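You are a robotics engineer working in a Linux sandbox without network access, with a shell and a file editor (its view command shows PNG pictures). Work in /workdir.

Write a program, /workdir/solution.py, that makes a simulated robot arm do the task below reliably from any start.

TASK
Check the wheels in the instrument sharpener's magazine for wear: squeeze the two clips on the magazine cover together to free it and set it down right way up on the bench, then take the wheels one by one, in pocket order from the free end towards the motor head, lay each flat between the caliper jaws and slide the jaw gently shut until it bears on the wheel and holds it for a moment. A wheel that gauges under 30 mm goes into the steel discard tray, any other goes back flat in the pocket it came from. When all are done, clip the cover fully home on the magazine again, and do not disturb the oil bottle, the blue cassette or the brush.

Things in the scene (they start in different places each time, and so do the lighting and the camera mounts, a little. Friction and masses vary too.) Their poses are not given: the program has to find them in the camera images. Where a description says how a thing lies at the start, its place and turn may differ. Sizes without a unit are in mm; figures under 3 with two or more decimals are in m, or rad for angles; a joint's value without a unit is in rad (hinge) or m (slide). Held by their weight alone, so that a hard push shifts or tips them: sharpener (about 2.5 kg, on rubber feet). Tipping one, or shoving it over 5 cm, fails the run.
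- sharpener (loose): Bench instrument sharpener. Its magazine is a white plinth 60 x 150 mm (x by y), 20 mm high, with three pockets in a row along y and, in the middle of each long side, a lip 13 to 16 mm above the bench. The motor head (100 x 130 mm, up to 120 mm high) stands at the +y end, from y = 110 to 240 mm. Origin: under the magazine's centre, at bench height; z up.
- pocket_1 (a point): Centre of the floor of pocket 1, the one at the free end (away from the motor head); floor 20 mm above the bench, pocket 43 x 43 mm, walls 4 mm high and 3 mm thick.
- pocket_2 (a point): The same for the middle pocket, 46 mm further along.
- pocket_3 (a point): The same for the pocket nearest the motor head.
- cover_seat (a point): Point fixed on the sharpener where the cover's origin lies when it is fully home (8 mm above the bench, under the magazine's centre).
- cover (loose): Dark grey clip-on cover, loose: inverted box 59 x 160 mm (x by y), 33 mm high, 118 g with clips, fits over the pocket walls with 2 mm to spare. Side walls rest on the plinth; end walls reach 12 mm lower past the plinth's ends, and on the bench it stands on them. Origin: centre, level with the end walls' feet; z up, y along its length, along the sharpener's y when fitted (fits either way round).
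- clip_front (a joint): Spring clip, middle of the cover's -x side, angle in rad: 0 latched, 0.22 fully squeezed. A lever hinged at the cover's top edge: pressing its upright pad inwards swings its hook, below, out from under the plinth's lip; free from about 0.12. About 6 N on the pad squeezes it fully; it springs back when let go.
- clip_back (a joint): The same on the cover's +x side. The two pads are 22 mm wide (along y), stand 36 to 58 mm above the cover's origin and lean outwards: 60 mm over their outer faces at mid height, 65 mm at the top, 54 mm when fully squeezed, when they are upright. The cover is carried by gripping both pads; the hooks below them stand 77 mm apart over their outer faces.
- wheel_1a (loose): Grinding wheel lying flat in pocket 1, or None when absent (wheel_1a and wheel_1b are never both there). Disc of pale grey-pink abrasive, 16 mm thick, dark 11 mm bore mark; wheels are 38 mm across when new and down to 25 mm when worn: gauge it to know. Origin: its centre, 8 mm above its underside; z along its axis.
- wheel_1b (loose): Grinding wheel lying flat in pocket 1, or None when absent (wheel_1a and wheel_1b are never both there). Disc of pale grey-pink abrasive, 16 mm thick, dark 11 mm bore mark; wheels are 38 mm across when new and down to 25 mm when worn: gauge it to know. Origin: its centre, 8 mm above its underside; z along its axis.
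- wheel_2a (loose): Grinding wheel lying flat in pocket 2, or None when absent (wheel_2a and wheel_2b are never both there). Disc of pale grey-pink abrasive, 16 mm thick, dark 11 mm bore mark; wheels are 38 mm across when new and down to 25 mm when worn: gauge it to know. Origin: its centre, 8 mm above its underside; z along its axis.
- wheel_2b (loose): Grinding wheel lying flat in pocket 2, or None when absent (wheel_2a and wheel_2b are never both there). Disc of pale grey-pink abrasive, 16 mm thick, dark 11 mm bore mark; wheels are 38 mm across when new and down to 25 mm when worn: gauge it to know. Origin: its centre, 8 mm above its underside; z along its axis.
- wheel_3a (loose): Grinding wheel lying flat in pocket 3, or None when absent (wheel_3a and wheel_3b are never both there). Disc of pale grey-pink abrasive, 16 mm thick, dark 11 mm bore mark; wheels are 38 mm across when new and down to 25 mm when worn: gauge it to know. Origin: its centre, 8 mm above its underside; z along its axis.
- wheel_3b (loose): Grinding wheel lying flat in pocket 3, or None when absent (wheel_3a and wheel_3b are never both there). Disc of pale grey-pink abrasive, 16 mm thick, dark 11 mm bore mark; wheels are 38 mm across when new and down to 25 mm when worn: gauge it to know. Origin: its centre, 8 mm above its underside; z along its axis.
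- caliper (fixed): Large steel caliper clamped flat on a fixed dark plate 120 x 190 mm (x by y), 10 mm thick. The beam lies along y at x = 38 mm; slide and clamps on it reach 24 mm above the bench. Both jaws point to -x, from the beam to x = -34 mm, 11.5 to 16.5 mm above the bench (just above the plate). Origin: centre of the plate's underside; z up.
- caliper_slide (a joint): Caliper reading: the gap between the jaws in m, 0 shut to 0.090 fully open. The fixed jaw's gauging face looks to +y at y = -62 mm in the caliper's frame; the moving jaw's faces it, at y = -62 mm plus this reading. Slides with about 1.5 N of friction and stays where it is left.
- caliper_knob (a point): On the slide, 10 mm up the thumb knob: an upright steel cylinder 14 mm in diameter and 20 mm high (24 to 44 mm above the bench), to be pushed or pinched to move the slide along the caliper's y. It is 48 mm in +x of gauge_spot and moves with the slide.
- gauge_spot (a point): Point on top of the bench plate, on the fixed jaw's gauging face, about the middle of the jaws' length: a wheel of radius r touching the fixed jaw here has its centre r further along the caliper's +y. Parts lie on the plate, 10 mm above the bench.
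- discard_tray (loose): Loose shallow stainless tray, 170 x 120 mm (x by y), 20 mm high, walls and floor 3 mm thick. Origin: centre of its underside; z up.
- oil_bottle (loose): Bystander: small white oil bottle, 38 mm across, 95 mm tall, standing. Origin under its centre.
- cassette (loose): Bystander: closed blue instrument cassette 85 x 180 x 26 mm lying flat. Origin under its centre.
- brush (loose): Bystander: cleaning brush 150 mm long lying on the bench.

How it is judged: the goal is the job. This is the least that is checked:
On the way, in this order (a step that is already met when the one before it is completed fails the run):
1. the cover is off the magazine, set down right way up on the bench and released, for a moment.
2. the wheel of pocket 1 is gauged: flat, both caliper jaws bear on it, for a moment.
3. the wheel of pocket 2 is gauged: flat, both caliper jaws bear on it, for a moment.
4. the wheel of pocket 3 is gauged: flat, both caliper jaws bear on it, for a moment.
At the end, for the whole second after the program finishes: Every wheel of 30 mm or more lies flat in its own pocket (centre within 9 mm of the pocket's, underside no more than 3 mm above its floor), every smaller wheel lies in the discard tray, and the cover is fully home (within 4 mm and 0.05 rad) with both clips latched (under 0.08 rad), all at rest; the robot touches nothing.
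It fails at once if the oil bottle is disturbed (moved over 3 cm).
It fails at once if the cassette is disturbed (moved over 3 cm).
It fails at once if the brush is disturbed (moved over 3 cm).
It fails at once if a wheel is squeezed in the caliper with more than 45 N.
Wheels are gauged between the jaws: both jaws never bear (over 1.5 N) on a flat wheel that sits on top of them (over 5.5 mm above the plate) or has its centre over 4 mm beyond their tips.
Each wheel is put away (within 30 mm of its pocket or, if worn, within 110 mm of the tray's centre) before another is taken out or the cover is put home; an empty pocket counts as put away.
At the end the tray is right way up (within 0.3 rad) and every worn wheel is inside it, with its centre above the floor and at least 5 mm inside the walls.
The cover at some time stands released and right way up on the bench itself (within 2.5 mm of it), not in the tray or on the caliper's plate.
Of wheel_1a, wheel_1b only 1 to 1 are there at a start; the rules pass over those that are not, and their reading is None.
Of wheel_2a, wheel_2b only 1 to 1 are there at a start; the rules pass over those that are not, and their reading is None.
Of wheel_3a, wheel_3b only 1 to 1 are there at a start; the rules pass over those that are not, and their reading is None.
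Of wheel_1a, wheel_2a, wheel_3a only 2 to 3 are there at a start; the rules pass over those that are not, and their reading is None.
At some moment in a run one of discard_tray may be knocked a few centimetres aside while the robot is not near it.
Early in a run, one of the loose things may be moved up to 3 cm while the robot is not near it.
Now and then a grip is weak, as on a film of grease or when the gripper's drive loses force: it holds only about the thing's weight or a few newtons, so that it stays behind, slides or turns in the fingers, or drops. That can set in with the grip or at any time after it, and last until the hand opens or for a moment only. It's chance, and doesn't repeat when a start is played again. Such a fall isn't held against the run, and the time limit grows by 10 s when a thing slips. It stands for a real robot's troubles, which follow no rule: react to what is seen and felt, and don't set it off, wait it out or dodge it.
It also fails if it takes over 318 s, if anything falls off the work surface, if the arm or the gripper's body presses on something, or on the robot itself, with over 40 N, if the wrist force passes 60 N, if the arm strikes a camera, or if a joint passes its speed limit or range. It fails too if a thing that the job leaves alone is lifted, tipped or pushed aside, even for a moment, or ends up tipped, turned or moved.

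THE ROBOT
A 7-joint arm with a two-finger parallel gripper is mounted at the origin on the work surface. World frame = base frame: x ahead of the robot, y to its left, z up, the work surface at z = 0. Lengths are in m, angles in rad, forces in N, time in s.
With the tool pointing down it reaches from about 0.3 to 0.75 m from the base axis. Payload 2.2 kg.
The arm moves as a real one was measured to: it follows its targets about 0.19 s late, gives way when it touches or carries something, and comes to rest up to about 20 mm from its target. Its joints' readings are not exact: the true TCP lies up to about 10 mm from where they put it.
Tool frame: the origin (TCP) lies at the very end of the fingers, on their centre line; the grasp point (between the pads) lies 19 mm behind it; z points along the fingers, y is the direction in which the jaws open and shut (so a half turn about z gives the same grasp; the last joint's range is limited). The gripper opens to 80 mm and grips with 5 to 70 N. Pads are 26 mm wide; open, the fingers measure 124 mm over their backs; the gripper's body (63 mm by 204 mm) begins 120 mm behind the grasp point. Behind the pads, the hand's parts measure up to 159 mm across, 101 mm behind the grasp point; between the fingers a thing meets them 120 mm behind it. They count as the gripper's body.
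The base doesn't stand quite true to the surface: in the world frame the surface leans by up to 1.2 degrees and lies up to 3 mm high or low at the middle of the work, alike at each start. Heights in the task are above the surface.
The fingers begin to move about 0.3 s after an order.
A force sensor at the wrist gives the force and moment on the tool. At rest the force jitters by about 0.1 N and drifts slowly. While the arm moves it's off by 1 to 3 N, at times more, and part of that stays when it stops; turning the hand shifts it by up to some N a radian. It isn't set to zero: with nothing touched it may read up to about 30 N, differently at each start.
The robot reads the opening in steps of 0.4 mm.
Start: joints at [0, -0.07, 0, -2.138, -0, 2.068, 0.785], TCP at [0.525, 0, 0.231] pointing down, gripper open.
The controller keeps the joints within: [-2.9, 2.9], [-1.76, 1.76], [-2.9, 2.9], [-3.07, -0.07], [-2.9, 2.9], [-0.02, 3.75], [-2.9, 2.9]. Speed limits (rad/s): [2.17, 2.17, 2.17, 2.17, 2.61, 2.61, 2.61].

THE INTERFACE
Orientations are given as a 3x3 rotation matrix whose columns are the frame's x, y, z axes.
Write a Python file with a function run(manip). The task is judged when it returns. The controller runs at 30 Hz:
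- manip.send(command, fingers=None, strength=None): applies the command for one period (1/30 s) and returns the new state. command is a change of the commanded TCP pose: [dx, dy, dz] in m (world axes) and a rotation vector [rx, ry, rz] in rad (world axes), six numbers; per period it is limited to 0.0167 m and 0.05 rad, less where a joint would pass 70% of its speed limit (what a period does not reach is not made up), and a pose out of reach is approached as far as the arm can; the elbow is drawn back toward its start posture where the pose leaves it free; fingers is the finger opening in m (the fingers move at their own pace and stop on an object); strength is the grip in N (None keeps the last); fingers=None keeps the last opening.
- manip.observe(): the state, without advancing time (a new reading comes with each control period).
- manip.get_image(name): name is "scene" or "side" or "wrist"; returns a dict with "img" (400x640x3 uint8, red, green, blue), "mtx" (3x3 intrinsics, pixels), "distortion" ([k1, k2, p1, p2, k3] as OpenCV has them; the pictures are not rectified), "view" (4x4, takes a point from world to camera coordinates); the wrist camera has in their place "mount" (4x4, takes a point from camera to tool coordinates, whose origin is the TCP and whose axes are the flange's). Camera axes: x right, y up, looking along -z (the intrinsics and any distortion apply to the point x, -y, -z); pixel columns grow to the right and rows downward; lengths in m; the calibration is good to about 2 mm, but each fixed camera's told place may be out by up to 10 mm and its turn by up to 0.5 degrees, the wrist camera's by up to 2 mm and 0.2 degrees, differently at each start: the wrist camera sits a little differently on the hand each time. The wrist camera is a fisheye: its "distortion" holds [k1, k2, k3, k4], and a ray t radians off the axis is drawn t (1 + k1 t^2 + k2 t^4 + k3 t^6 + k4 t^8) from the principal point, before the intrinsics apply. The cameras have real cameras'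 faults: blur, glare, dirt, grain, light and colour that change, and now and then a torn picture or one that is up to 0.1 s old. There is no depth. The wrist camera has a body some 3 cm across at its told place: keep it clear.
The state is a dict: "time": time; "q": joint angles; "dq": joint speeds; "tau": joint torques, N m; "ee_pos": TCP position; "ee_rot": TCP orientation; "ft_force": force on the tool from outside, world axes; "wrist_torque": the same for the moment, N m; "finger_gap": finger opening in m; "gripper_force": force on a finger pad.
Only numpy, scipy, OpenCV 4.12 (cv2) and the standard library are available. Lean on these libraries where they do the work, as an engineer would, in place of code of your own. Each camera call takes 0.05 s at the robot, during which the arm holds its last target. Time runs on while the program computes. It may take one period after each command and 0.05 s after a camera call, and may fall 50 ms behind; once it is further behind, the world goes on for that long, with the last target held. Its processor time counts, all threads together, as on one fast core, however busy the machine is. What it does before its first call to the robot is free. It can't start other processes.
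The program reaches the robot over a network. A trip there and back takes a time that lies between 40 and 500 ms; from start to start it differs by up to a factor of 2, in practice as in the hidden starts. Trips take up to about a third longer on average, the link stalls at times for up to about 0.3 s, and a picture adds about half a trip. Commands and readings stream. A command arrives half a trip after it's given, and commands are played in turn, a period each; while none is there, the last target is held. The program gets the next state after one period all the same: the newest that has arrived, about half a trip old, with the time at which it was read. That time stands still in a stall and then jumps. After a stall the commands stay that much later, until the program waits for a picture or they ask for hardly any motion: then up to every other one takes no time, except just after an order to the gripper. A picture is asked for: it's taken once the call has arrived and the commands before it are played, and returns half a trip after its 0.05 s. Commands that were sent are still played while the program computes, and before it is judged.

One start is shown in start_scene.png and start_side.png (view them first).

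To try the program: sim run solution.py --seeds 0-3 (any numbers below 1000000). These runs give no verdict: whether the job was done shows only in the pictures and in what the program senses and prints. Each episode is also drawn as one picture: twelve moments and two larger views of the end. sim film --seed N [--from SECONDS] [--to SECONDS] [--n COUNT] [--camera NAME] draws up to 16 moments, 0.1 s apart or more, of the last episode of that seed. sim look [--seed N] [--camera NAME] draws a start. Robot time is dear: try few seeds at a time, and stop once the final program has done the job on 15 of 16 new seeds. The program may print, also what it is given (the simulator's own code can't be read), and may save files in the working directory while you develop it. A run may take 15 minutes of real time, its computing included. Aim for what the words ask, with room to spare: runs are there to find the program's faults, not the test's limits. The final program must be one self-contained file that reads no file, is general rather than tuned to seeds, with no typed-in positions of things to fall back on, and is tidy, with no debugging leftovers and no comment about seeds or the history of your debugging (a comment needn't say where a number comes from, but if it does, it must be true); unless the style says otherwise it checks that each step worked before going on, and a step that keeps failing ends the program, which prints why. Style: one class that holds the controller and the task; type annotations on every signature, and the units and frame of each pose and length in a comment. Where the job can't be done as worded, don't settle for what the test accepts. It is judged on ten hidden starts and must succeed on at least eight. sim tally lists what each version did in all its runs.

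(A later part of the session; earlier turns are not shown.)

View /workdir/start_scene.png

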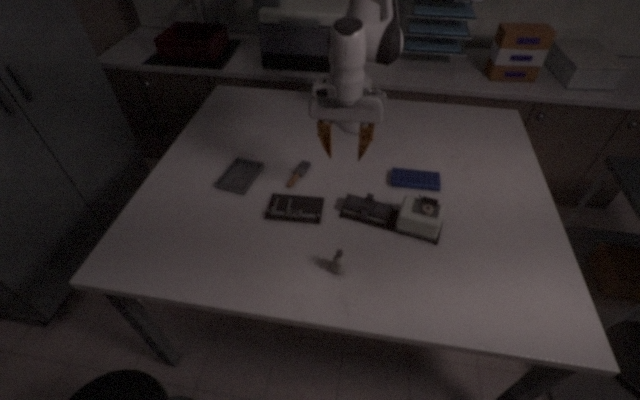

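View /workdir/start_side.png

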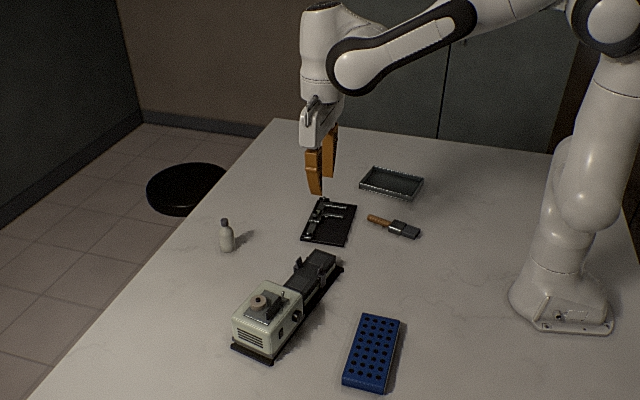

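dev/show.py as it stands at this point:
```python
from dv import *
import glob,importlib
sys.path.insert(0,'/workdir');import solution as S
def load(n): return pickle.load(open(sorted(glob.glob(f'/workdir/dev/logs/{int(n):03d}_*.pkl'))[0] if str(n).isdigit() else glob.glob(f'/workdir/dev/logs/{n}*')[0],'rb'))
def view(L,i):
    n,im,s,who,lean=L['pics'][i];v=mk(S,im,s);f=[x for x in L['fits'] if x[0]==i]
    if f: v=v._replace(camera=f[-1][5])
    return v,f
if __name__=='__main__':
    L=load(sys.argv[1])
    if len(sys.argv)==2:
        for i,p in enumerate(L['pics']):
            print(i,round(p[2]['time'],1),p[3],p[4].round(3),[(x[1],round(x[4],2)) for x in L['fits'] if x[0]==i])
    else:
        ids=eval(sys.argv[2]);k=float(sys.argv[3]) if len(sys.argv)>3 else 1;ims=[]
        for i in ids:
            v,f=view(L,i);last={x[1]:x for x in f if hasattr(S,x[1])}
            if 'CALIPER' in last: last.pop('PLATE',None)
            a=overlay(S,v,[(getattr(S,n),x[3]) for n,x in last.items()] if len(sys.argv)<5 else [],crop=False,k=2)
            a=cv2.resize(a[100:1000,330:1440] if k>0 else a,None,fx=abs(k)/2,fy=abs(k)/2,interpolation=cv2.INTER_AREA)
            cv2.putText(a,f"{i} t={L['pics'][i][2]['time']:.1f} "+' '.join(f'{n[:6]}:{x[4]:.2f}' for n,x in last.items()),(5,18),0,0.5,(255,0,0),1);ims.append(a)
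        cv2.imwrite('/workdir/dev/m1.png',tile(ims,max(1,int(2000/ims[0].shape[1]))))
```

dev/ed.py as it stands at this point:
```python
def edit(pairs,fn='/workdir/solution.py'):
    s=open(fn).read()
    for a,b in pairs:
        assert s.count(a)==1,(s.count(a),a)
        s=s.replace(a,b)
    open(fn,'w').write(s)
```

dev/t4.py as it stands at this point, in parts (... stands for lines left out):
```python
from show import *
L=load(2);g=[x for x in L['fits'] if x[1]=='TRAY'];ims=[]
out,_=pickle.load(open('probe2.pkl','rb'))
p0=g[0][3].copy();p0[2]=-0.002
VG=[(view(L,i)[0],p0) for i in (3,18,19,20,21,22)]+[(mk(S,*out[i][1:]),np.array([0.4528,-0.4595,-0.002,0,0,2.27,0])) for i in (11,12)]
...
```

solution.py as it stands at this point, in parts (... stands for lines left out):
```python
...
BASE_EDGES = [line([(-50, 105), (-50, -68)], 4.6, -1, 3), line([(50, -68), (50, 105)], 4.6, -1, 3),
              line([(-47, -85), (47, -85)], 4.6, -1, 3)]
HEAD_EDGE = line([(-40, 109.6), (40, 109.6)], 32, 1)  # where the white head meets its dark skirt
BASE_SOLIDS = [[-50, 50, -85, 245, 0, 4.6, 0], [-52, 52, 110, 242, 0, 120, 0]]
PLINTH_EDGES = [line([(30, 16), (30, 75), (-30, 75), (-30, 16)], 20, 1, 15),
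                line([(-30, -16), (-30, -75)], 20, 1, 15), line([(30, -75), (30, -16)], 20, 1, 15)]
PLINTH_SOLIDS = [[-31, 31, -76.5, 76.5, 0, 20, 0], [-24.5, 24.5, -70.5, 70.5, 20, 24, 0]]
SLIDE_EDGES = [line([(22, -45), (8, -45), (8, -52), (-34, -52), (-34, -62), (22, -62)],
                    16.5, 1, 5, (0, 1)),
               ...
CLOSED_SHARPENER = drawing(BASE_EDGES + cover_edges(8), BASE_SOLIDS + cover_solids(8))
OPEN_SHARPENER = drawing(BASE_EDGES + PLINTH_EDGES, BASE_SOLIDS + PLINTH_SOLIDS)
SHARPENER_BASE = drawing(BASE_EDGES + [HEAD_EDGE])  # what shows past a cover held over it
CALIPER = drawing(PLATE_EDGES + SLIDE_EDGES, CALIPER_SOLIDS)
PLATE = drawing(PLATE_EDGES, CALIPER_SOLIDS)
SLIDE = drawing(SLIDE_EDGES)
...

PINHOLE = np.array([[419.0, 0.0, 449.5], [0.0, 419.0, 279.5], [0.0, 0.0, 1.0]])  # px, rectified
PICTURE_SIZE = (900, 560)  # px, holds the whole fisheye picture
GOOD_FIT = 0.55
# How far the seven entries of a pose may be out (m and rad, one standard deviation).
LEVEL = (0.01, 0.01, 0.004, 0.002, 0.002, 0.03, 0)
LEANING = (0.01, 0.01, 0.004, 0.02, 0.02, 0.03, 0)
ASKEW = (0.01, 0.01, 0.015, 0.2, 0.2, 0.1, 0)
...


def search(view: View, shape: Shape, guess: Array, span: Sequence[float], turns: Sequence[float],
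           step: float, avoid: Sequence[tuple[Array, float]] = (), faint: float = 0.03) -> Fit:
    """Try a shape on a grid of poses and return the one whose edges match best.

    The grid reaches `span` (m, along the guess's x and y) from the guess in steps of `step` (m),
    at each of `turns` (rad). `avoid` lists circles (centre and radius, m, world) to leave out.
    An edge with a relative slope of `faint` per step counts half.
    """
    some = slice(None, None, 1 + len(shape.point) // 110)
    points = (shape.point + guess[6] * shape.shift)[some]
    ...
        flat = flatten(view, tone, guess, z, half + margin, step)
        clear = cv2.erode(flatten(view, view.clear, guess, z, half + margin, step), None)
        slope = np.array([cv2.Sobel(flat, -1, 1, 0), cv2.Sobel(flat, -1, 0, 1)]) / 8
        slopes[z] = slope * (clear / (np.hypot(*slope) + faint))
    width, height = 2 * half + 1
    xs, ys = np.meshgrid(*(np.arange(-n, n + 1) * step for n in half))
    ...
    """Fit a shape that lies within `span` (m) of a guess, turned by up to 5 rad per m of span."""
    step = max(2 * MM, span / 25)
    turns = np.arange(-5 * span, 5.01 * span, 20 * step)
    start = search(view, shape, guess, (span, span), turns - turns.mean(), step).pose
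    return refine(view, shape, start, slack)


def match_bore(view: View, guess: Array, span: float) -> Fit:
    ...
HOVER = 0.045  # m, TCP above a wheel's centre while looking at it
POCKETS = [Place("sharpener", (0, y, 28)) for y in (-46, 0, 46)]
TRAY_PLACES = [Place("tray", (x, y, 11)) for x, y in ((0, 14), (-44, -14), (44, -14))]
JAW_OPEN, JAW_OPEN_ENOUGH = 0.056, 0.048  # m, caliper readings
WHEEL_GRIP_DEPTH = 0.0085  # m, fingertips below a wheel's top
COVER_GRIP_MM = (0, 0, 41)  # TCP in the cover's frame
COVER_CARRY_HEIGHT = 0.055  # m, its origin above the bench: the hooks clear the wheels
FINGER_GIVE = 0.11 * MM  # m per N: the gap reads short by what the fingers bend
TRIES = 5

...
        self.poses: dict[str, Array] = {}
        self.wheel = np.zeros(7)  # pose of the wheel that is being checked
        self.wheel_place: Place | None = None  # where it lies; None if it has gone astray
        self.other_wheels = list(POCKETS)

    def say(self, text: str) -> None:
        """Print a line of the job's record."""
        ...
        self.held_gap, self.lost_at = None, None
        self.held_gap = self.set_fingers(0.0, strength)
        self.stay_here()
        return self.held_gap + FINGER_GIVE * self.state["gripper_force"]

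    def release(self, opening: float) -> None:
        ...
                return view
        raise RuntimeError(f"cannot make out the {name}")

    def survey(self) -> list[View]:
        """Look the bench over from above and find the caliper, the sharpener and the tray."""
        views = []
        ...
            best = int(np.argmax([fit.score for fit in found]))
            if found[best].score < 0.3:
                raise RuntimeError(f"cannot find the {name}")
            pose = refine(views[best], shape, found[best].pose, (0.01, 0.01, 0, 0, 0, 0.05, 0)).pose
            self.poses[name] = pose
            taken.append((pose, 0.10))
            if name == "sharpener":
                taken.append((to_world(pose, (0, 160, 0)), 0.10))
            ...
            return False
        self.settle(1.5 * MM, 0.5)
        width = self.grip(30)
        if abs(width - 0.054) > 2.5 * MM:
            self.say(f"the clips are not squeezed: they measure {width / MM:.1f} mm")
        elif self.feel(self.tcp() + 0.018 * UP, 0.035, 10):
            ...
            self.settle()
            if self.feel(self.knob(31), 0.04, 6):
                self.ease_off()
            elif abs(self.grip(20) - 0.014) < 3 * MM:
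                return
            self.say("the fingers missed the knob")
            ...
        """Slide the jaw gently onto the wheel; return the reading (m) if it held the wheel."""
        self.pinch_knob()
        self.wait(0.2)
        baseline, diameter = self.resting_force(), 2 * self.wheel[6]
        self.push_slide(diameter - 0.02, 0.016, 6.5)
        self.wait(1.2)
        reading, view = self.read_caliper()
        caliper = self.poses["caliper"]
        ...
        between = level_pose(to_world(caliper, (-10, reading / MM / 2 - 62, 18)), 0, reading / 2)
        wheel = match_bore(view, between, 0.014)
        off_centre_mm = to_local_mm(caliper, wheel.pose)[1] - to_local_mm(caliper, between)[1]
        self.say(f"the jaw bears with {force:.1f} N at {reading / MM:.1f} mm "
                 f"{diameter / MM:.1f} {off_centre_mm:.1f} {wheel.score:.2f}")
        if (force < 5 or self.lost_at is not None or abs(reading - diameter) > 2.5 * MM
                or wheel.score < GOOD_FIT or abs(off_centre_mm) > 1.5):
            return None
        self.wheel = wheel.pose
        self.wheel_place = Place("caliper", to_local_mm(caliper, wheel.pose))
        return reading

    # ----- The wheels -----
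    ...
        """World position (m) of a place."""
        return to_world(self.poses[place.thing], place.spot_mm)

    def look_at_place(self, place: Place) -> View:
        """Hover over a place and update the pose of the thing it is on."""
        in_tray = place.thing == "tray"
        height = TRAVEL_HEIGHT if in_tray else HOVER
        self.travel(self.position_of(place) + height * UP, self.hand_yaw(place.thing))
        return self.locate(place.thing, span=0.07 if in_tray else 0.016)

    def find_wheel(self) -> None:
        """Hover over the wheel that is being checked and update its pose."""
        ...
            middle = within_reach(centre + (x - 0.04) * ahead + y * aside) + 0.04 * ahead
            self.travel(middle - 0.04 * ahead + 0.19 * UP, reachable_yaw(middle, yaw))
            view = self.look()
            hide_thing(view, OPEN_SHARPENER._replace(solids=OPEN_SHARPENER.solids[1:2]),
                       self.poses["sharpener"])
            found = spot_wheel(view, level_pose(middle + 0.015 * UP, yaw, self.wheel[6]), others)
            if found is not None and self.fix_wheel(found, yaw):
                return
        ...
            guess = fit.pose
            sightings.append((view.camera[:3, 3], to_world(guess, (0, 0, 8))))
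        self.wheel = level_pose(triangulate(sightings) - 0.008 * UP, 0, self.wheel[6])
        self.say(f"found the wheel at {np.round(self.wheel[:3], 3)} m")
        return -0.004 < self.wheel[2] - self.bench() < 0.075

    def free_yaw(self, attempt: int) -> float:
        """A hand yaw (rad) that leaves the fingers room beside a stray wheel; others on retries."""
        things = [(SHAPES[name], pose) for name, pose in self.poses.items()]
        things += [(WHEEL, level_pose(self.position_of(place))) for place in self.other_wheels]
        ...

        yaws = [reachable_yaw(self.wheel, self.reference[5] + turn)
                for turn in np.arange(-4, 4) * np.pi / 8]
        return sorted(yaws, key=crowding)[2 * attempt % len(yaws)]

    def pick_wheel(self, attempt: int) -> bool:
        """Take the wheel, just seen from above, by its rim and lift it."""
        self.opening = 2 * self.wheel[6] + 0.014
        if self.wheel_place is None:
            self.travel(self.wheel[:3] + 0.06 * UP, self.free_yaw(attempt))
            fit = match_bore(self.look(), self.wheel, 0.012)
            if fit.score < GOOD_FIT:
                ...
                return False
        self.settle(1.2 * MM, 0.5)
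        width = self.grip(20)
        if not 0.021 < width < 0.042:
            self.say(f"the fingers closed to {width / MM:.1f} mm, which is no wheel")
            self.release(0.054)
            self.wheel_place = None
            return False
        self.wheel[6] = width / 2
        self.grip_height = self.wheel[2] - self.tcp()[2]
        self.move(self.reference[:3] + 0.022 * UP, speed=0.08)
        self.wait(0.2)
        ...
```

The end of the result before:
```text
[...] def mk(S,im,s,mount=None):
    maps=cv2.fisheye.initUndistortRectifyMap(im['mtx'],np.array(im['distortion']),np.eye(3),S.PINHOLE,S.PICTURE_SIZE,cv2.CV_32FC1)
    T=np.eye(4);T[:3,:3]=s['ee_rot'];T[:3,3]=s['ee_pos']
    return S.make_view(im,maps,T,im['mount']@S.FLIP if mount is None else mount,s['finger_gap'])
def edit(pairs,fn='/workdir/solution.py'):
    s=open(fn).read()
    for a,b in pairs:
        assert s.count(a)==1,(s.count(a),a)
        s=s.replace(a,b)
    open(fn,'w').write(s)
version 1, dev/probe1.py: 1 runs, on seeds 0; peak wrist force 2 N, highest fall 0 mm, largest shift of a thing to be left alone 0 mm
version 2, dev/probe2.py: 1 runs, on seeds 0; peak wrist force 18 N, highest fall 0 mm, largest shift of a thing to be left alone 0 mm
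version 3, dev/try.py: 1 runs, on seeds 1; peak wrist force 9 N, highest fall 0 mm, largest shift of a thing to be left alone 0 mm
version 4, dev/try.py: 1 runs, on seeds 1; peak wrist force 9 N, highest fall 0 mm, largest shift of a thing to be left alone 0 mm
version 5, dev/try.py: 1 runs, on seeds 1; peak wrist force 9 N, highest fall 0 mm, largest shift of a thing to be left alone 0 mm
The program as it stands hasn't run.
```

```bash
cd /workdir; sed -n '/def lay_wheel/,$p' solution.py; wc -l solution.py; cd dev; python3 show.py 2
```

View /workdir/start_scene.png

```text
    def lay_wheel(self, place: Place) -> bool:
        """Lay the wheel, which is in the hand, on a place; True if it came down level there."""
        level = False
        if self.lost_at is None:
            view = self.look_at_place(place)
            held = level_pose(self.tcp() + self.grip_height * UP)
            fit = match_bore(view, held, 0.012)
            if fit.score > GOOD_FIT:
                held = fit.pose
            down = self.tcp() + self.position_of(place) - held[:3]
        if self.lost_at is None:
            self.move(down + (0.011 if fit.score > GOOD_FIT else 0.022) * UP)
            self.settle(0.9 * MM if place.thing == "sharpener" else 2 * MM)
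            touched = self.feel(down - 0.008 * UP, 0.016, 3.5)
            self.ease_off()
            level = touched and abs(self.tcp()[2] - down[2]) < 3 * MM
            self.say(f"touch {touched} {(self.tcp() - down) / MM} held {(held[:3] - view.camera[:3,3]) * 0} {fit.score:.2f}")
        lost_at = self.lost_at
        self.release(2 * self.wheel[6] + 0.012)
        if lost_at is not None:
            self.say("the wheel slipped out of the fingers")
            self.wheel_place, self.wheel[:2] = None, lost_at[:2]
            return False
        self.wheel_place = place
        return level

    def lies_well(self, place: Place) -> bool:
        """Whether the wheel, as last seen, is clear of the walls or jaws round a place."""
        x, y, z = to_local_mm(self.poses[place.thing], self.wheel)
        radius = self.wheel[6] / MM
        self.say(f"wheel in {place.thing} {x - place.spot_mm[0]:.1f} {y - place.spot_mm[1]:.1f}")
        if place.thing == "tray":
            return abs(x) < 72 and abs(y) < 47 and z < 30
        if place.thing == "caliper":
            return abs(x + 10) < 9 and radius - 1 < y + 62 < self.poses["caliper"][6] / MM - radius
        return max(abs(x - place.spot_mm[0]), abs(y - place.spot_mm[1])) < min(22 - radius, 5)

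    def transfer_wheel(self, place: Place) -> None:
        """Move the wheel that is being checked to a place, and see that it lies there."""
        laid = False
        for attempt in range(TRIES + 2):
            self.find_wheel()
            laid &= self.wheel_place is not None
            if (laid or place.thing == "tray") and self.lies_well(place):
                return
            laid = self.pick_wheel(max(0, attempt - 1)) and self.lay_wheel(self.aim(place))
        raise RuntimeError(f"cannot lay the wheel flat on the {place.thing}")

    def aim(self, place: Place) -> Place:
        """A place, moved at the caliper so that the wheel comes down just off the fixed jaw."""
        if place.thing != "caliper":
            return place
        return Place("caliper", (-10, self.wheel[6] / MM - 57, 18))

    def check_wheel(self, number: int) -> None:
        """Gauge the wheel of a pocket (1 to 3) and put it away."""
        pocket = POCKETS[number - 1]
        self.other_wheels.remove(pocket)
        self.wheel, self.wheel_place = level_pose(self.position_of(pocket), 0, 0.019), pocket
        for attempt in range(TRIES):
            if attempt % 2 == 0:
                self.transfer_wheel(Place("caliper", (-10, -40, 18)))
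            reading = self.shut_jaw()
            self.open_jaw()
            if reading is not None:
                break
        else:
            raise RuntimeError(f"cannot gauge wheel {number}")
        worn = reading < WORN_BELOW
        self.say(f"wheel {number} gauges {reading / MM:.1f} mm: {'discard' if worn else 'keep'}")
        place = next(p for p in TRAY_PLACES if p not in self.other_wheels) if worn else pocket
        self.transfer_wheel(place)
        self.other_wheels.append(place)

    def do_job(self) -> None:
        """The whole job."""
        views = self.survey()
        self.travel(to_world(self.poses["caliper"], (10, 30, 120)), self.hand_yaw("caliper"))
        if self.read_caliper(learn=True)[0] < JAW_OPEN_ENOUGH:
            self.open_jaw()
        parking = self.take_cover_off(views)
        for number in (1, 2, 3):
            self.check_wheel(number)
        self.put_cover_on(parking)
        self.say("done")


def run(manip: Any) -> None:
    """Do the wheel check; if a step keeps failing, stop and say why."""
    job = WheelCheck(manip)
    try:
        job.do_job()
    except RuntimeError as failure:
        job.say(f"stopped: {failure}")
1292 solution.py
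0 0.1 _init<run<run<main [0. 0.] []
1 2.6 survey<do_job<run<run [0. 0.] []
2 4.7 survey<do_job<run<run [0. 0.] []
3 7.3 survey<do_job<run<run [0. 0.] [('PLATE', 0.8), ('CLOSED_SHARPENER', 0.92), ('TRAY', 0.63)]
4 10.1 locate<read_caliper<do_job<run [0. 0.] [('PLATE', 0.9), ('PLATE', 0.9), ('PLATE', 0.9), ('CALIPER', 0.99)]
5 11.9 locate<read_caliper<pinch_knob<open_jaw [-0.013  0.005] [('PLATE', 0.99), ('PLATE', 0.99), ('PLATE', 0.99), ('CALIPER', 0.99)]
6 17.7 locate<read_caliper<open_jaw<do_job [-0.013  0.005] [('PLATE', 0.91), ('CALIPER', 0.97)]
7 22.6 locate<take_cover_off<do_job<run [-0.013  0.005] [('CLOSED_SHARPENER', 0.99), ('CLOSED_SHARPENER', 0.99), ('CLOSED_SHARPENER', 0.99)]
8 23.8 find_cover<take_cover_off<do_job<run [-0.014  0.002] [('COVER', 0.99)]
9 29.7 park_cover<take_cover_off<do_job<run [-0.014  0.002] [('COVER', 0.9)]
10 37.2 find_cover<take_cover_off<do_job<run [-0.014  0.002] [('COVER', 0.92)]
11 40.0 locate<look_at_place<find_wheel<transfer_wheel [-0.014  0.002] [('OPEN_SHARPENER', 0.98), ('BORE', 0.93)]
12 49.8 locate<look_at_place<lay_wheel<transfer_wheel [-0.014  0.002] [('PLATE', 0.97), ('BORE', 0.93)]
13 54.5 locate<look_at_place<find_wheel<transfer_wheel [-0.014  0.002] [('PLATE', 0.97), ('BORE', 0.93)]
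14 56.2 locate<read_caliper<pinch_knob<shut_jaw [-0.014  0.002] [('PLATE', 0.97), ('PLATE', 0.97), ('PLATE', 0.97), ('CALIPER', 0.99)]
15 63.7 locate<read_caliper<shut_jaw<check_wheel [-0.013  0.004] [('PLATE', 0.89), ('CALIPER', 0.96), ('BORE', 0.93)]
16 66.8 locate<read_caliper<open_jaw<check_wheel [-0.013  0.004] [('PLATE', 0.91), ('CALIPER', 0.97)]
17 68.4 locate<look_at_place<find_wheel<transfer_wheel [-0.013  0.004] [('PLATE', 0.9), ('BORE', 0.93)]
18 75.7 locate<look_at_place<lay_wheel<transfer_wheel [-0.013  0.004] [('TRAY', 0.34)]
19 75.8 locate<look_at_place<lay_wheel<transfer_wheel [-0.013  0.004] [('TRAY', 0.47)]
20 77.1 locate<look_at_place<lay_wheel<transfer_wheel [-0.013  0.004] [('TRAY', 0.47)]
21 78.5 locate<look_at_place<lay_wheel<transfer_wheel [-0.013  0.004] [('TRAY', 0.6), ('BORE', 0.93)]
22 84.9 locate<look_at_place<find_wheel<transfer_wheel [-0.013  0.004] [('TRAY', 0.65), ('BORE', 0.93)]
23 90.8 locate<look_at_place<find_wheel<transfer_wheel [-0.013  0.004] [('OPEN_SHARPENER', 0.57), ('BORE', 0.93)]
24 101.1 locate<look_at_place<lay_wheel<transfer_wheel [-0.013  0.004] [('PLATE', 0.98), ('BORE', 0.93)]
25 107.0 locate<look_at_place<find_wheel<transfer_wheel [-0.013  0.004] [('PLATE', 0.98), ('BORE', 0.93)]
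26 108.5 locate<read_caliper<pinch_knob<shut_jaw [-0.013  0.004] [('PLATE', 0.98), ('PLATE', 0.98), ('PLATE', 0.98), ('CALIPER', 0.99)]
27 115.4 locate<read_caliper<shut_jaw<check_wheel [-0.013  0.005] [('PLATE', 0.92), ('CALIPER', 0.95), ('BORE', 0.93)]
28 118.3 locate<read_caliper<open_jaw<check_wheel [-0.013  0.005] [('PLATE', 0.92), ('CALIPER', 0.97)]
29 119.8 locate<look_at_place<find_wheel<transfer_wheel [-0.013  0.005] [('PLATE', 0.94), ('BORE', 0.93)]
30 130.5 locate<look_at_place<lay_wheel<transfer_wheel [-0.013  0.005] [('OPEN_SHARPENER', 0.68), ('BORE', 0.93)]
31 136.3 locate<look_at_place<find_wheel<transfer_wheel [-0.013  0.005] [('OPEN_SHARPENER', 0.67), ('BORE', 0.93)]
32 138.0 locate<look_at_place<find_wheel<transfer_wheel [-0.013  0.005] [('OPEN_SHARPENER', 0.78), ('BORE', 0.93)]
33 147.2 locate<look_at_place<lay_wheel<transfer_wheel [-0.013  0.005] [('PLATE', 0.98), ('BORE', 0.93)]
34 153.7 locate<look_at_place<find_wheel<transfer_wheel [-0.013  0.005] [('PLATE', 0.97), ('BORE', 0.93)]
35 158.8 locate<look_at_place<lay_wheel<transfer_wheel [-0.013  0.005] [('PLATE', 0.97), ('BORE', 0.93)]
36 163.7 locate<look_at_place<find_wheel<transfer_wheel [-0.013  0.005] [('PLATE', 0.97), ('BORE', 0.93)]
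37 165.8 locate<read_caliper<pinch_knob<shut_jaw [-0.013  0.005] [('PLATE', 0.98), ('PLATE', 0.98), ('PLATE', 0.98), ('CALIPER', 0.99)]
38 173.3 locate<read_caliper<shut_jaw<check_wheel [-0.012  0.006] [('PLATE', 0.87), ('CALIPER', 0.96), ('BORE', 0.93)]
39 176.5 locate<read_caliper<open_jaw<check_wheel [-0.012  0.006] [('PLATE', 0.89), ('CALIPER', 0.98)]
40 177.8 locate<read_caliper<pinch_knob<shut_jaw [-0.012  0.006] [('PLATE', 0.92), ('PLATE', 0.92), ('PLATE', 0.92), ('CALIPER', 0.97)]
41 185.5 locate<read_caliper<shut_jaw<check_wheel [-0.013  0.007] [('PLATE', 0.87), ('CALIPER', 0.96), ('BORE', 0.93)]
42 188.7 locate<read_caliper<open_jaw<check_wheel [-0.013  0.007] [('PLATE', 0.91), ('CALIPER', 0.98)]
43 190.2 locate<look_at_place<find_wheel<transfer_wheel [-0.013  0.007] [('PLATE', 0.88), ('BORE', 0.93)]
44 195.6 locate<look_at_place<lay_wheel<transfer_wheel [-0.013  0.007] [('PLATE', 0.97), ('BORE', 0.93)]
45 201.0 locate<look_at_place<find_wheel<transfer_wheel [-0.013  0.007] [('PLATE', 0.97), ('BORE', 0.93)]
46 203.6 locate<read_caliper<pinch_knob<shut_jaw [-0.013  0.007] [('PLATE', 0.98), ('PLATE', 0.98), ('PLATE', 0.98), ('CALIPER', 0.99)]
47 211.1 locate<read_caliper<shut_jaw<check_wheel [-0.013  0.007] [('PLATE', 0.88), ('CALIPER', 0.96), ('BORE', 0.93)]
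48 214.3 locate<read_caliper<open_jaw<check_wheel [-0.013  0.007] [('PLATE', 0.91), ('CALIPER', 0.98)]
49 215.6 locate<read_caliper<pinch_knob<shut_jaw [-0.013  0.007] [('PLATE', 0.93), ('PLATE', 0.93), ('PLATE', 0.93), ('CALIPER', 0.97)]
50 223.2 locate<read_caliper<shut_jaw<check_wheel [-0.013  0.008] [('PLATE', 0.87), ('CALIPER', 0.96), ('BORE', 0.93)]
51 226.4 locate<read_caliper<open_jaw<check_wheel [-0.013  0.008] [('PLATE', 0.9), ('CALIPER', 0.97)]
52 228.0 locate<look_at_place<find_wheel<transfer_wheel [-0.013  0.008] [('PLATE', 0.9), ('BORE', 0.93)]
53 233.2 locate<look_at_place<lay_wheel<transfer_wheel [-0.013  0.008] [('PLATE', 0.96), ('BORE', 0.93)]
54 239.2 locate<look_at_place<find_wheel<transfer_wheel [-0.013  0.008] [('PLATE', 0.97), ('BORE', 0.93)]
55 245.1 locate<look_at_place<lay_wheel<transfer_wheel [-0.013  0.008] [('PLATE', 0.97), ('BORE', 0.93)]
56 250.5 locate<look_at_place<find_wheel<transfer_wheel [-0.013  0.008] [('PLATE', 0.96), ('BORE', 0.93)]
57 252.2 locate<read_caliper<pinch_knob<shut_jaw [-0.013  0.008] [('PLATE', 0.98), ('PLATE', 0.98), ('PLATE', 0.98), ('CALIPER', 0.97)]
58 259.8 locate<read_caliper<shut_jaw<check_wheel [-0.013  0.007] [('PLATE', 0.87), ('CALIPER', 0.96), ('BORE', 0.93)]
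59 262.9 locate<read_caliper<open_jaw<check_wheel [-0.013  0.007] [('PLATE', 0.91), ('CALIPER', 0.97)]
```

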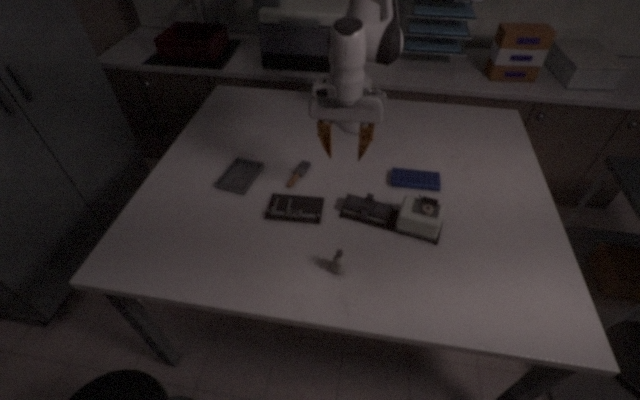

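```bash
cd /workdir/dev; cat > t5.py <<'E'
from show import *
L=load(2);ims=[]
for i in (11,23,30,31,32):
    v,f=view(L,i);m=S.match(v,S.OPEN_SHARPENER,f[0][3],0.016);print(i,f[0][3],m)
    ims.append(overlay(S,v,[(S.OPEN_SHARPENER,m.pose)],crop=False,k=1))
cv2.imwrite('m1.png',tile(ims,2))
E
python3 t5.py
```

View /workdir/dev/m1.png

```text
11 [ 0.6321  0.2123  0.0023 -0.0011 -0.0021  0.0812  0.    ] Fit(pose=array([ 0.6321,  0.2123,  0.0022, -0.0022, -0.0038,  0.0814,  0.    ]), score=0.9761904761904762)
23 [ 0.6347  0.2088  0.0016 -0.0005 -0.0016  0.0774  0.    ] Fit(pose=array([ 0.6348,  0.2088,  0.0017, -0.0013, -0.0033,  0.0775,  0.    ]), score=0.9048392233432089)
30 [ 0.6346  0.2101  0.0021 -0.0005 -0.0015  0.0835  0.    ] Fit(pose=array([ 0.6346,  0.2101,  0.002 , -0.0005, -0.0027,  0.0838,  0.    ]), score=0.9486004535850506)
31 [ 0.6332  0.2123  0.0021 -0.0005 -0.0017  0.0796  0.    ] Fit(pose=array([ 0.6358,  0.2126,  0.011 , -0.0011, -0.002 ,  0.0812,  0.    ]), score=0.6119402985074627)
32 [ 0.6347  0.2128  0.0027  0.0002 -0.0014  0.0768  0.    ] Fit(pose=array([ 0.6347,  0.2116,  0.0028,  0.0003, -0.0028,  0.0767,  0.    ]), score=0.7495888556243793)
```

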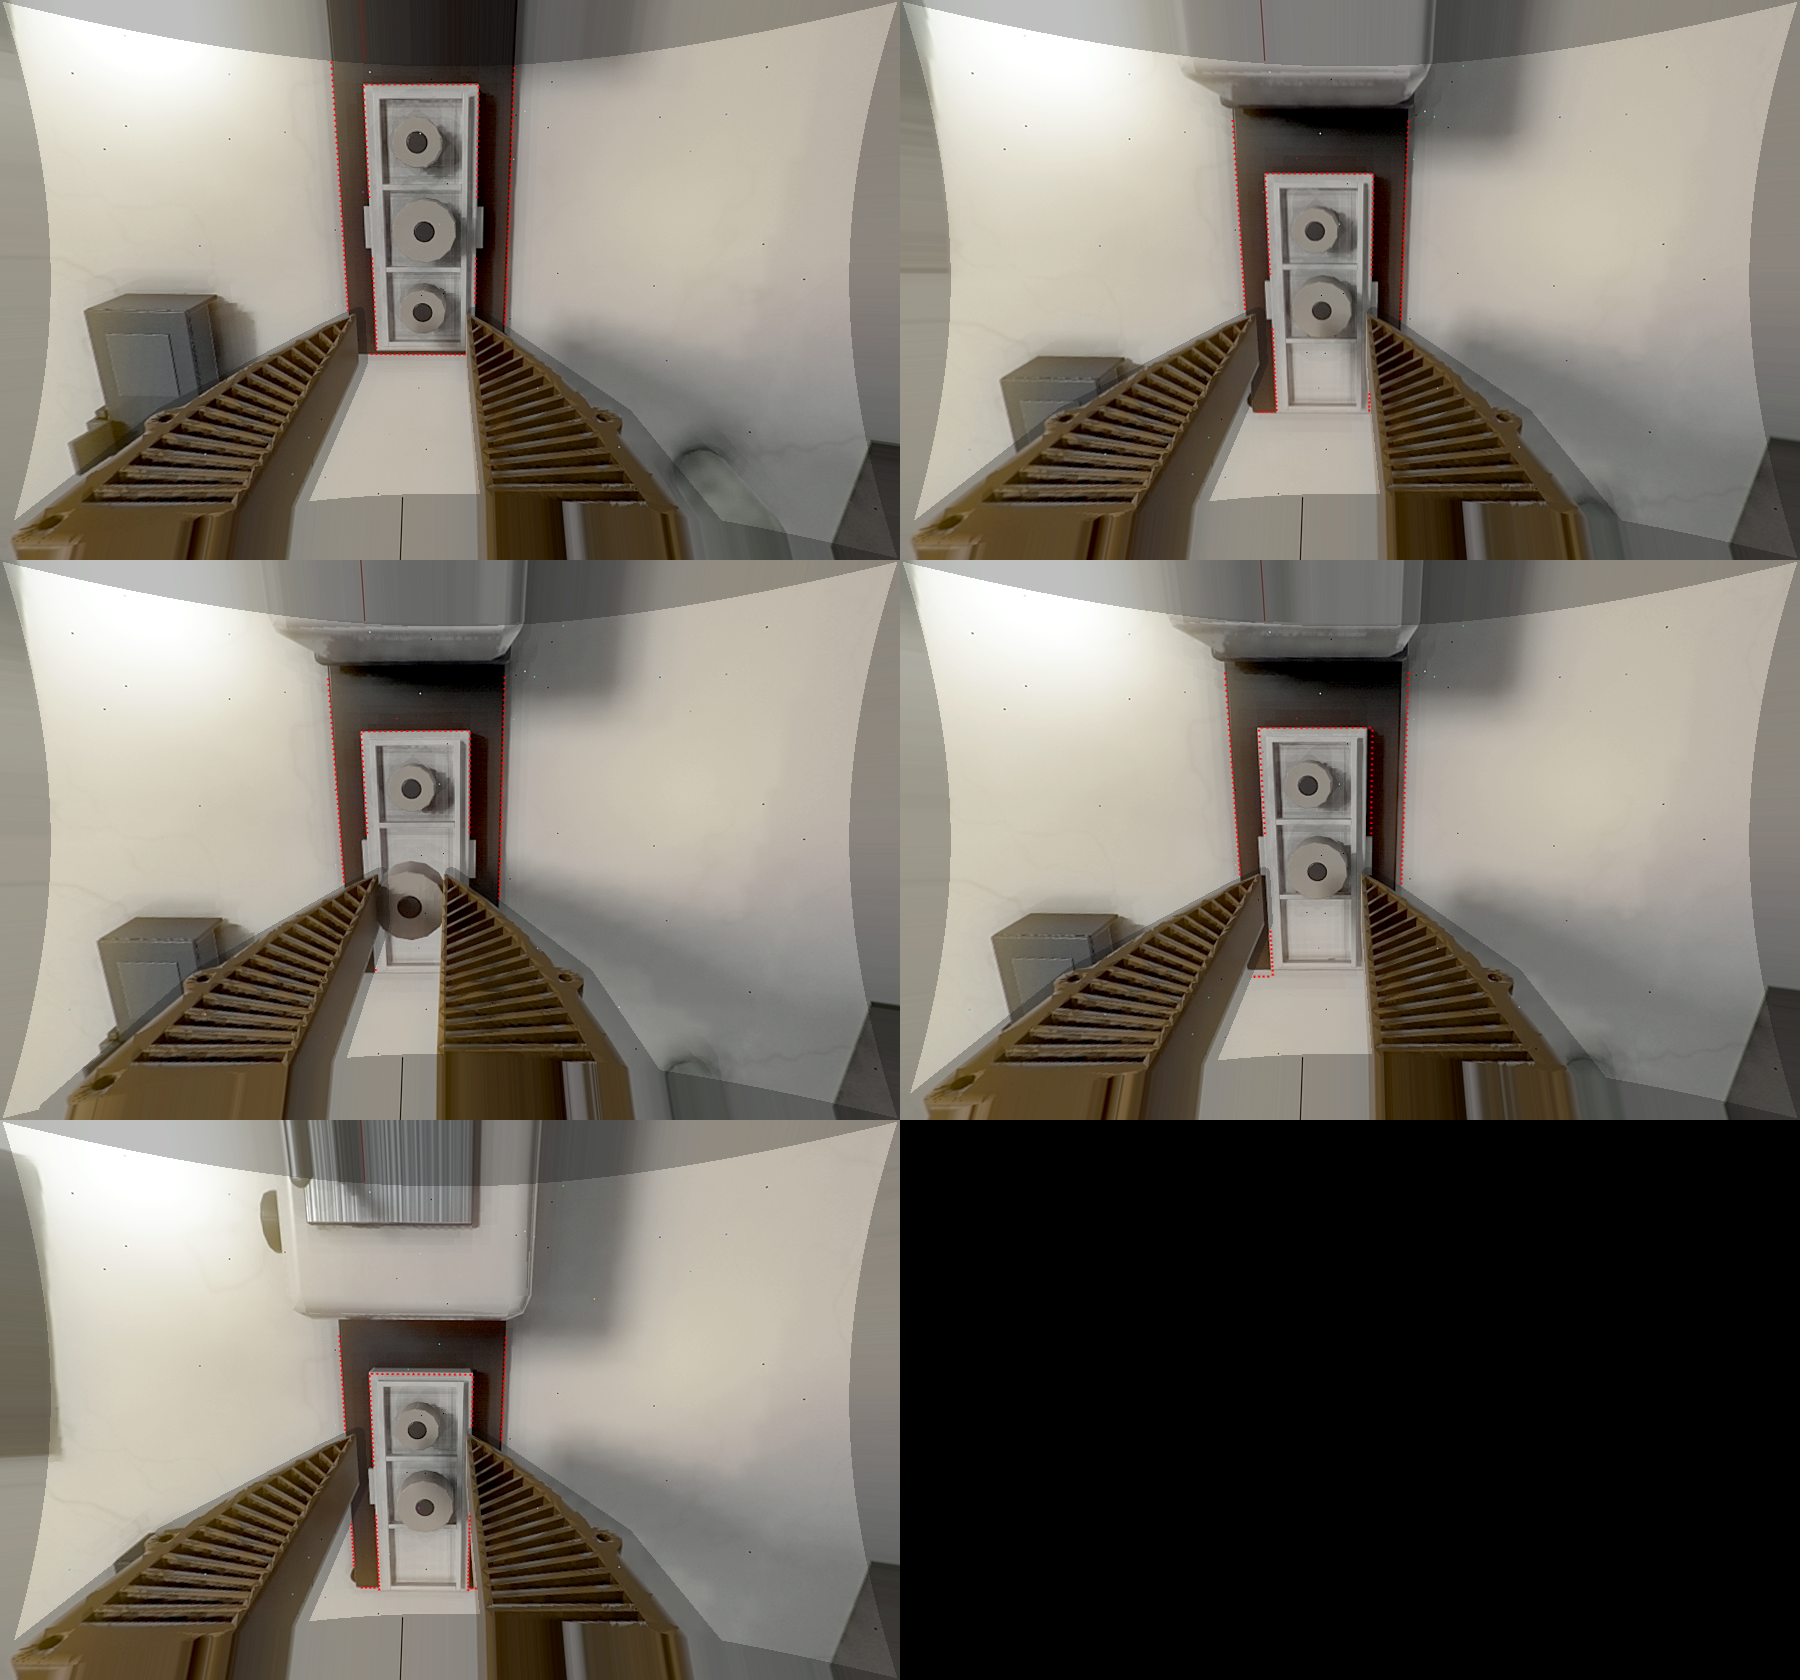

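```bash
cd /workdir/dev; cp ../solution.py sol_v5.py; python3 - <<'E'
from ed import edit
s=open('/workdir/solution.py').read()
a=s.index("    def lay_wheel(");b=s.index("    def do_job(")
edit([(s[a:b],'''    def lower_wheel(self, place: Place) -> bool:
        """Carry the held wheel down onto a place; True if nothing stopped it short of there."""
        view = self.look_at_place(place)
        if self.lost_at is not None:
            return False
        held = level_pose(self.tcp() + self.grip_height * UP)
        fit = match_bore(view, held, 0.012)
        if fit.score > GOOD_FIT:
            held = fit.pose
        down = self.tcp() + self.position_of(place) - held[:3]
        in_tray = place.thing == "tray"
        self.move(down + (0.011 if fit.score > GOOD_FIT and not in_tray else 0.024) * UP)
        self.settle(0.9 * MM if place in POCKETS else 2.5 * MM)
        touched = self.feel(down - (0.015 if in_tray else 0.004) * UP, 0.018, 3.5)
        self.ease_off()
        short = self.tcp()[2] - down[2]
        if in_tray and touched and all(other.thing != "tray" for other in self.other_wheels):
            # The empty tray's floor gives its height, which pictures of bright steel do not.
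            self.poses["tray"][2] += short
            return True
        return short < (5 if in_tray else 3) * MM

    def lay_wheel(self, places: Sequence[Place]) -> None:
        """Lay the held wheel on the first of some places where it comes all the way down."""
        self.wheel_place = None
        for place in places:
            if self.lost_at is None and self.lower_wheel(place):
                self.wheel_place = place
                break
        self.wheel[:3] = self.tcp() + self.grip_height * UP
        if self.lost_at is not None:
            self.say("the wheel slipped out of the fingers")
            self.wheel_place, self.wheel[:2] = None, self.lost_at[:2]
        elif self.wheel_place is None:
            self.say("the wheel did not come all the way down")
        self.release(self.held_gap + 0.015)

    def lies_well(self, place: Place) -> bool:
        """Whether the wheel, as just seen, lies at a place, clear of the walls or jaws there."""
        spot_mm = to_local_mm(self.poses[place.thing], self.wheel)
        if place.thing == "tray":
            return bool(np.all(np.abs(spot_mm) < (74, 49, 21)))
        room_mm = min(22 - self.wheel[6] / MM, 5) if place in POCKETS else 4
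        return self.wheel_place == place and np.abs(spot_mm - place.spot_mm).max() < room_mm

    def transfer_wheel(self, places: Sequence[Place]) -> None:
        """Move the wheel that is being checked to one of some places; see that it lies there."""
        misses = 0
        for _ in range(TRIES + 2):
            self.find_wheel()
            if self.lies_well(places[0]):
                return
            if self.pick_wheel(misses):
                self.lay_wheel(places)
            else:
                misses += 1
        raise RuntimeError(f"cannot lay the wheel flat on the {places[0].thing}")

    def gauge_wheel(self) -> float:
        """Take the wheel that is being checked to the caliper and return its diameter (m)."""
        for attempt in range(TRIES):
            if self.wheel_place != GAUGE_PLACE:
                self.transfer_wheel([GAUGE_PLACE])
            reading = self.shut_jaw()
            self.open_jaw()
            if reading is not None:
                return reading
            if attempt % 2:
                self.wheel_place = None
        raise RuntimeError("cannot get both jaws to bear on the wheel")

    def check_wheel(self, number: int) -> None:
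        """Gauge the wheel of a pocket (1 to 3) and put it away."""
        pocket = POCKETS[number - 1]
        self.other_wheels.remove(pocket)
        self.wheel, self.wheel_place = level_pose(self.position_of(pocket), 0, NEW_RADIUS), pocket
        diameter = self.gauge_wheel()
        places = [pocket]
        if diameter < WORN_BELOW:
            others = np.array([self.position_of(other) for other in self.other_wheels])
            places = sorted(TRAY_PLACES, key=lambda place: -np.linalg.norm(
                others - self.position_of(place), axis=1).min())
        self.transfer_wheel(places)
        away = self.place_of(places[0].thing, self.wheel)
        self.other_wheels.append(away)
        self.say(f"wheel {number} gauged {diameter / MM:.1f} mm and lies in the {away.thing} "
                 f"at {np.round(away.spot_mm[:2], 1)} mm")

'''),
('''    def look_at_place(self, place: Place) -> View:
        """Hover over a place and update the pose of the thing it is on."""
        in_tray = place.thing == "tray"
        height = TRAVEL_HEIGHT if in_tray else HOVER
        self.travel(self.position_of(place) + height * UP, self.hand_yaw(place.thing))
        return self.locate(place.thing, span=0.07 if in_tray else 0.016)
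''','''    def place_of(self, name: str, pose: Array) -> Place:
        """The place on a thing where a pose lies."""
        return Place(name, tuple(to_local_mm(self.poses[name], pose)))

    def look_at_place(self, place: Place) -> View:
        """Hover over a place and update the pose of the thing it is on."""
        in_tray = place.thing == "tray"
        height = TRAVEL_HEIGHT if in_tray else HOVER
        self.travel(self.position_of(place) + height * UP, self.hand_yaw(place.thing))
        return self.locate_tray() if in_tray else self.locate(place.thing)
'''),
('''    def survey(self)''','''    def locate_tray(self) -> View:
        """Update the tray's place and turn from a new picture; it may have been knocked aside."""
        for attempt in range(TRIES):
            if attempt > 0:
                self.rise(self.tcp()[2] + 0.04)
                self.settle()
            view = self.look()
            span = 0.08 + 0.02 * attempt
            fit = search(view, TRAY, self.poses["tray"], (span, span),
                         np.arange(-6 * span, 6.01 * span, 0.04), 3 * MM)
            if fit.score > 0.4 - 0.03 * attempt:
                self.poses["tray"] = fit.pose
                return view
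        raise RuntimeError("cannot make out the tray")

    def survey(self)'''),
('''            pose = refine(views[best], shape, found[best].pose, (0.01, 0.01, 0, 0, 0, 0.05, 0)).pose
            self.poses[name] = pose
''','''            self.poses[name] = pose = found[best].pose
'''),
('''avoid: Sequence[tuple[Array, float]] = (), faint: float = 0.03) -> Fit:''','''avoid: Sequence[tuple[Array, float]] = ()) -> Fit:'''),
('''    An edge with a relative slope of `faint` per step counts half.
''',''),
('(np.hypot(*slope) + faint)','(np.hypot(*slope) + FAINT_EDGE)'),
('GOOD_FIT = 0.55\n','GOOD_FIT = 0.55\nFAINT_EDGE = 0.08  # relative change of brightness per grid step that counts as half an edge\n'),
('''    start = search(view, shape, guess, (span, span), turns - turns.mean(), step).pose
    return refine(view, shape, start, slack)
''','''    shown = visible(view._replace(clear=np.ones_like(view.clear)), shape, guess)
    outline = Shape(*(part[shown] for part in shape[:5]), shape.solids) if shown.any() else shape
    found = search(view, outline, guess, (span, span), turns - turns.mean(), step).pose
    return max((refine(view, shape, start, slack) for start in (found, guess)),
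               key=lambda fit: fit.score)
'''),
('''line([(30, -75), (30, -16)], 20, 1, 15)]
PLINTH_SOLIDS = [[-31, 31, -76.5, 76.5,''','''line([(30, -75), (30, -16)], 20, 1, 15),
                line([(30, 75.1), (-30, 75.1)], 4.6, 1)]
PLINTH_SOLIDS = [[-31, 31, -76.5, 75,'''),
('''JAW_OPEN, JAW''','''GAUGE_PLACE = Place("caliper", (-10, -39, 18))  # a new wheel lies 4 mm off the fixed jaw
NEW_RADIUS = 0.019  # m
JAW_OPEN, JAW'''),
('FINGER_GIVE = 0.11 * MM  # m per N: the gap reads short by what the fingers bend','FINGER_GIVE = 0.0033  # m: in a firm grip the gap reads short by about this'),
('self.held_gap + FINGER_GIVE * self.state["gripper_force"]','self.held_gap + FINGER_GIVE'),
('if abs(width - 0.054) > 2.5 * MM:','if not 0.049 < width < 0.0565:'),
('abs(self.grip(20) - 0.014) < 3 * MM','0.010 < self.grip(20) < 0.019'),
('''        baseline, diameter = self.resting_force(), 2 * self.wheel[6]
        self.push_slide(diameter - 0.02, 0.016, 6.5)
''','''        baseline = self.resting_force()
        self.push_slide(0.003, 0.016, 6.5)
'''),
('''        self.say(f"the jaw bears with {force:.1f} N at {reading / MM:.1f} mm "
                 f"{diameter / MM:.1f} {off_centre_mm:.1f} {wheel.score:.2f}")
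        if (force < 5 or self.lost_at is not None or abs(reading - diameter) > 2.5 * MM
                or wheel.score < GOOD_FIT or abs(off_centre_mm) > 1.5):
            return None
        self.wheel = wheel.pose
        self.wheel_place = Place("caliper", to_local_mm(caliper, wheel.pose))
''','''        if (force < 5 or self.lost_at is not None or not 0.023 < reading < 0.040
                or wheel.score < GOOD_FIT or abs(off_centre_mm) > 1.5):
            self.say(f"the jaws do not hold the wheel: {force:.1f} N at {reading / MM:.1f} mm")
            return None
        self.say(f"the jaws hold the wheel with {force:.1f} N at {reading / MM:.1f} mm")
        self.wheel, self.wheel_place = wheel.pose, self.place_of("caliper", wheel.pose)
'''),
('if not 0.021 < width < 0.042:','if not 0.020 < width < 0.044:'),
('        self.wheel[6] = width / 2\n',''),
('''        self.other_wheels = list(POCKETS)
''','''        self.grip_height = 0.0  # m, its centre above the TCP when it was last gripped
        self.other_wheels = list(POCKETS)
'''),
('''        self.say(f"found the wheel at {np.round(self.wheel[:3], 3)} m")
''','''        self.say(f"found the wheel at {np.round(self.wheel[:3], 3)} m")
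        if np.linalg.norm(self.wheel[:2] - self.poses["tray"][:2]) < 0.11:
            self.locate_tray()
'''),
('''self.free_yaw(attempt))''','''self.free_yaw(misses))'''),
('''    def pick_wheel(self, attempt: int) -> bool:
        """Take the wheel, just seen from above, by its rim and lift it."""''','''    def pick_wheel(self, misses: int) -> bool:
        """Take the wheel, just seen from above, by its rim and lift it, after some misses."""'''),
('''    def free_yaw(self, attempt: int) -> float:
        """A hand yaw (rad) that leaves the fingers room beside a stray wheel; others on retries."""''','''    def free_yaw(self, misses: int) -> float:
        """A hand yaw (rad) that leaves the fingers room beside a stray wheel; others after misses."""'''),
('[2 * attempt % len(yaws)]','[max(0, 2 * misses - 2) % len(yaws)]'),
('''            hide_thing(view, OPEN_SHARPENER._replace(solids=OPEN_SHARPENER.solids[1:2]),
                       self.poses["sharpener"])
''','''            hide_thing(view, MOTOR_HEAD, self.poses["sharpener"])
'''),
('''BASE_SOLIDS = [[-50, 50, -85, 245, 0, 4.6, 0], [-52, 52, 110, 242, 0, 120, 0]]''','''HEAD_SOLID = [-52, 52, 110, 242, 0, 120, 0]
BASE_SOLIDS = [[-50, 50, -85, 245, 0, 4.6, 0], HEAD_SOLID]'''),
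('''CALIPER = drawing(''','''MOTOR_HEAD = drawing([HEAD_EDGE], [HEAD_SOLID])
CALIPER = drawing('''),
])
E
cat > reg.py <<'E'
# re-fit every logged picture with the present vision code, from a perturbed start
from show import *
import time
rng=np.random.default_rng(0)
for n in sys.argv[1:]:
    L=load(n);worst={}
    for i,p in enumerate(L['pics']):
        v,f=view(L,i);last={x[1]:x for x in f if x[1] in('PLATE','OPEN_SHARPENER','CLOSED_SHARPENER','COVER','BORE')}
        for name,x in last.items():
            if 'survey' in p[3] or x[4]<0.55: continue
            g=x[3].copy();g[:2]+=rng.uniform(-.009,.009,2)
            t=time.process_time()
            if name=='BORE': m=S.match_bore(v,g,0.014)
            else:
                g[2]+=rng.uniform(-.003,.003);g[3:5]=0 if name!='COVER' else g[3:5];g[5]+=rng.uniform(-.03,.03);m=S.match(v,getattr(S,name),g,0.016)
            t=time.process_time()-t
            d=(m.pose-x[3])[:3]*1000
            if np.abs(d).max()>0.8 or m.score<0.8 or name=='OPEN_SHARPENER': print(n,i,name,d.round(1),round(x[4],2),round(m.score,2),round(t,3))
E
python3 reg.py 2
cat > t6.py <<'E'
from show import *
L=load(2)
out,_=pickle.load(open('probe2.pkl','rb'))
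views=[mk(S,*L['pics'][i][1:3]) for i in (1,2,3)]
taken=[]
for name,shape,turn in (("caliper",S.PLATE,1.2),("sharpener",S.CLOSED_SHARPENER,1.2),("tray",S.TRAY,np.pi/2)):
    found=[S.search(v,shape,S.level_pose(v.camera[:3,3]*(1,1,0)-(0.07,0,0)),(0.22,0.4),np.arange(-turn,turn,0.08),0.005,taken) for v in views]
    print(name,[(f.pose[[0,1,5]].round(3),round(f.score,2)) for f in found])
    p=max(found,key=lambda f:f.score).pose;taken.append((p,0.1))
    if name=='sharpener':taken.append((S.to_world(p,(0,160,0)),0.1))
E
python3 t6.py
```

```text
2 11 OPEN_SHARPENER [-0.   0.  -0.1] 0.98 0.98 0.02
2 23 OPEN_SHARPENER [ 0.  -0.4  0.2] 0.57 0.96 0.02
2 30 OPEN_SHARPENER [ 0.  -0.1 -0.1] 0.68 0.97 0.021
2 31 OPEN_SHARPENER [ 0.1 -0.2  0.1] 0.67 0.98 0.021
2 32 OPEN_SHARPENER [ 0.3 -3.5  0.1] 0.78 0.72 0.021
caliper [(array([ 0.521, -0.16 ,  0.08 ]), 0.64), (array([ 0.52, -0.16,  0.08]), 0.67), (array([ 0.51 , -0.156,  0.   ]), 0.66)]
sharpener [(array([ 0.346,  0.285, -0.08 ]), 0.37), (array([0.63 , 0.205, 0.08 ]), 0.61), (array([ 0.45 , -0.456,  0.24 ]), 0.25)]
tray [(array([0.346, 0.305, 1.469]), 0.45), (array([ 0.625,  0.47 , -1.491]), 0.26), (array([ 0.435, -0.456, -1.491]), 0.49)]
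```

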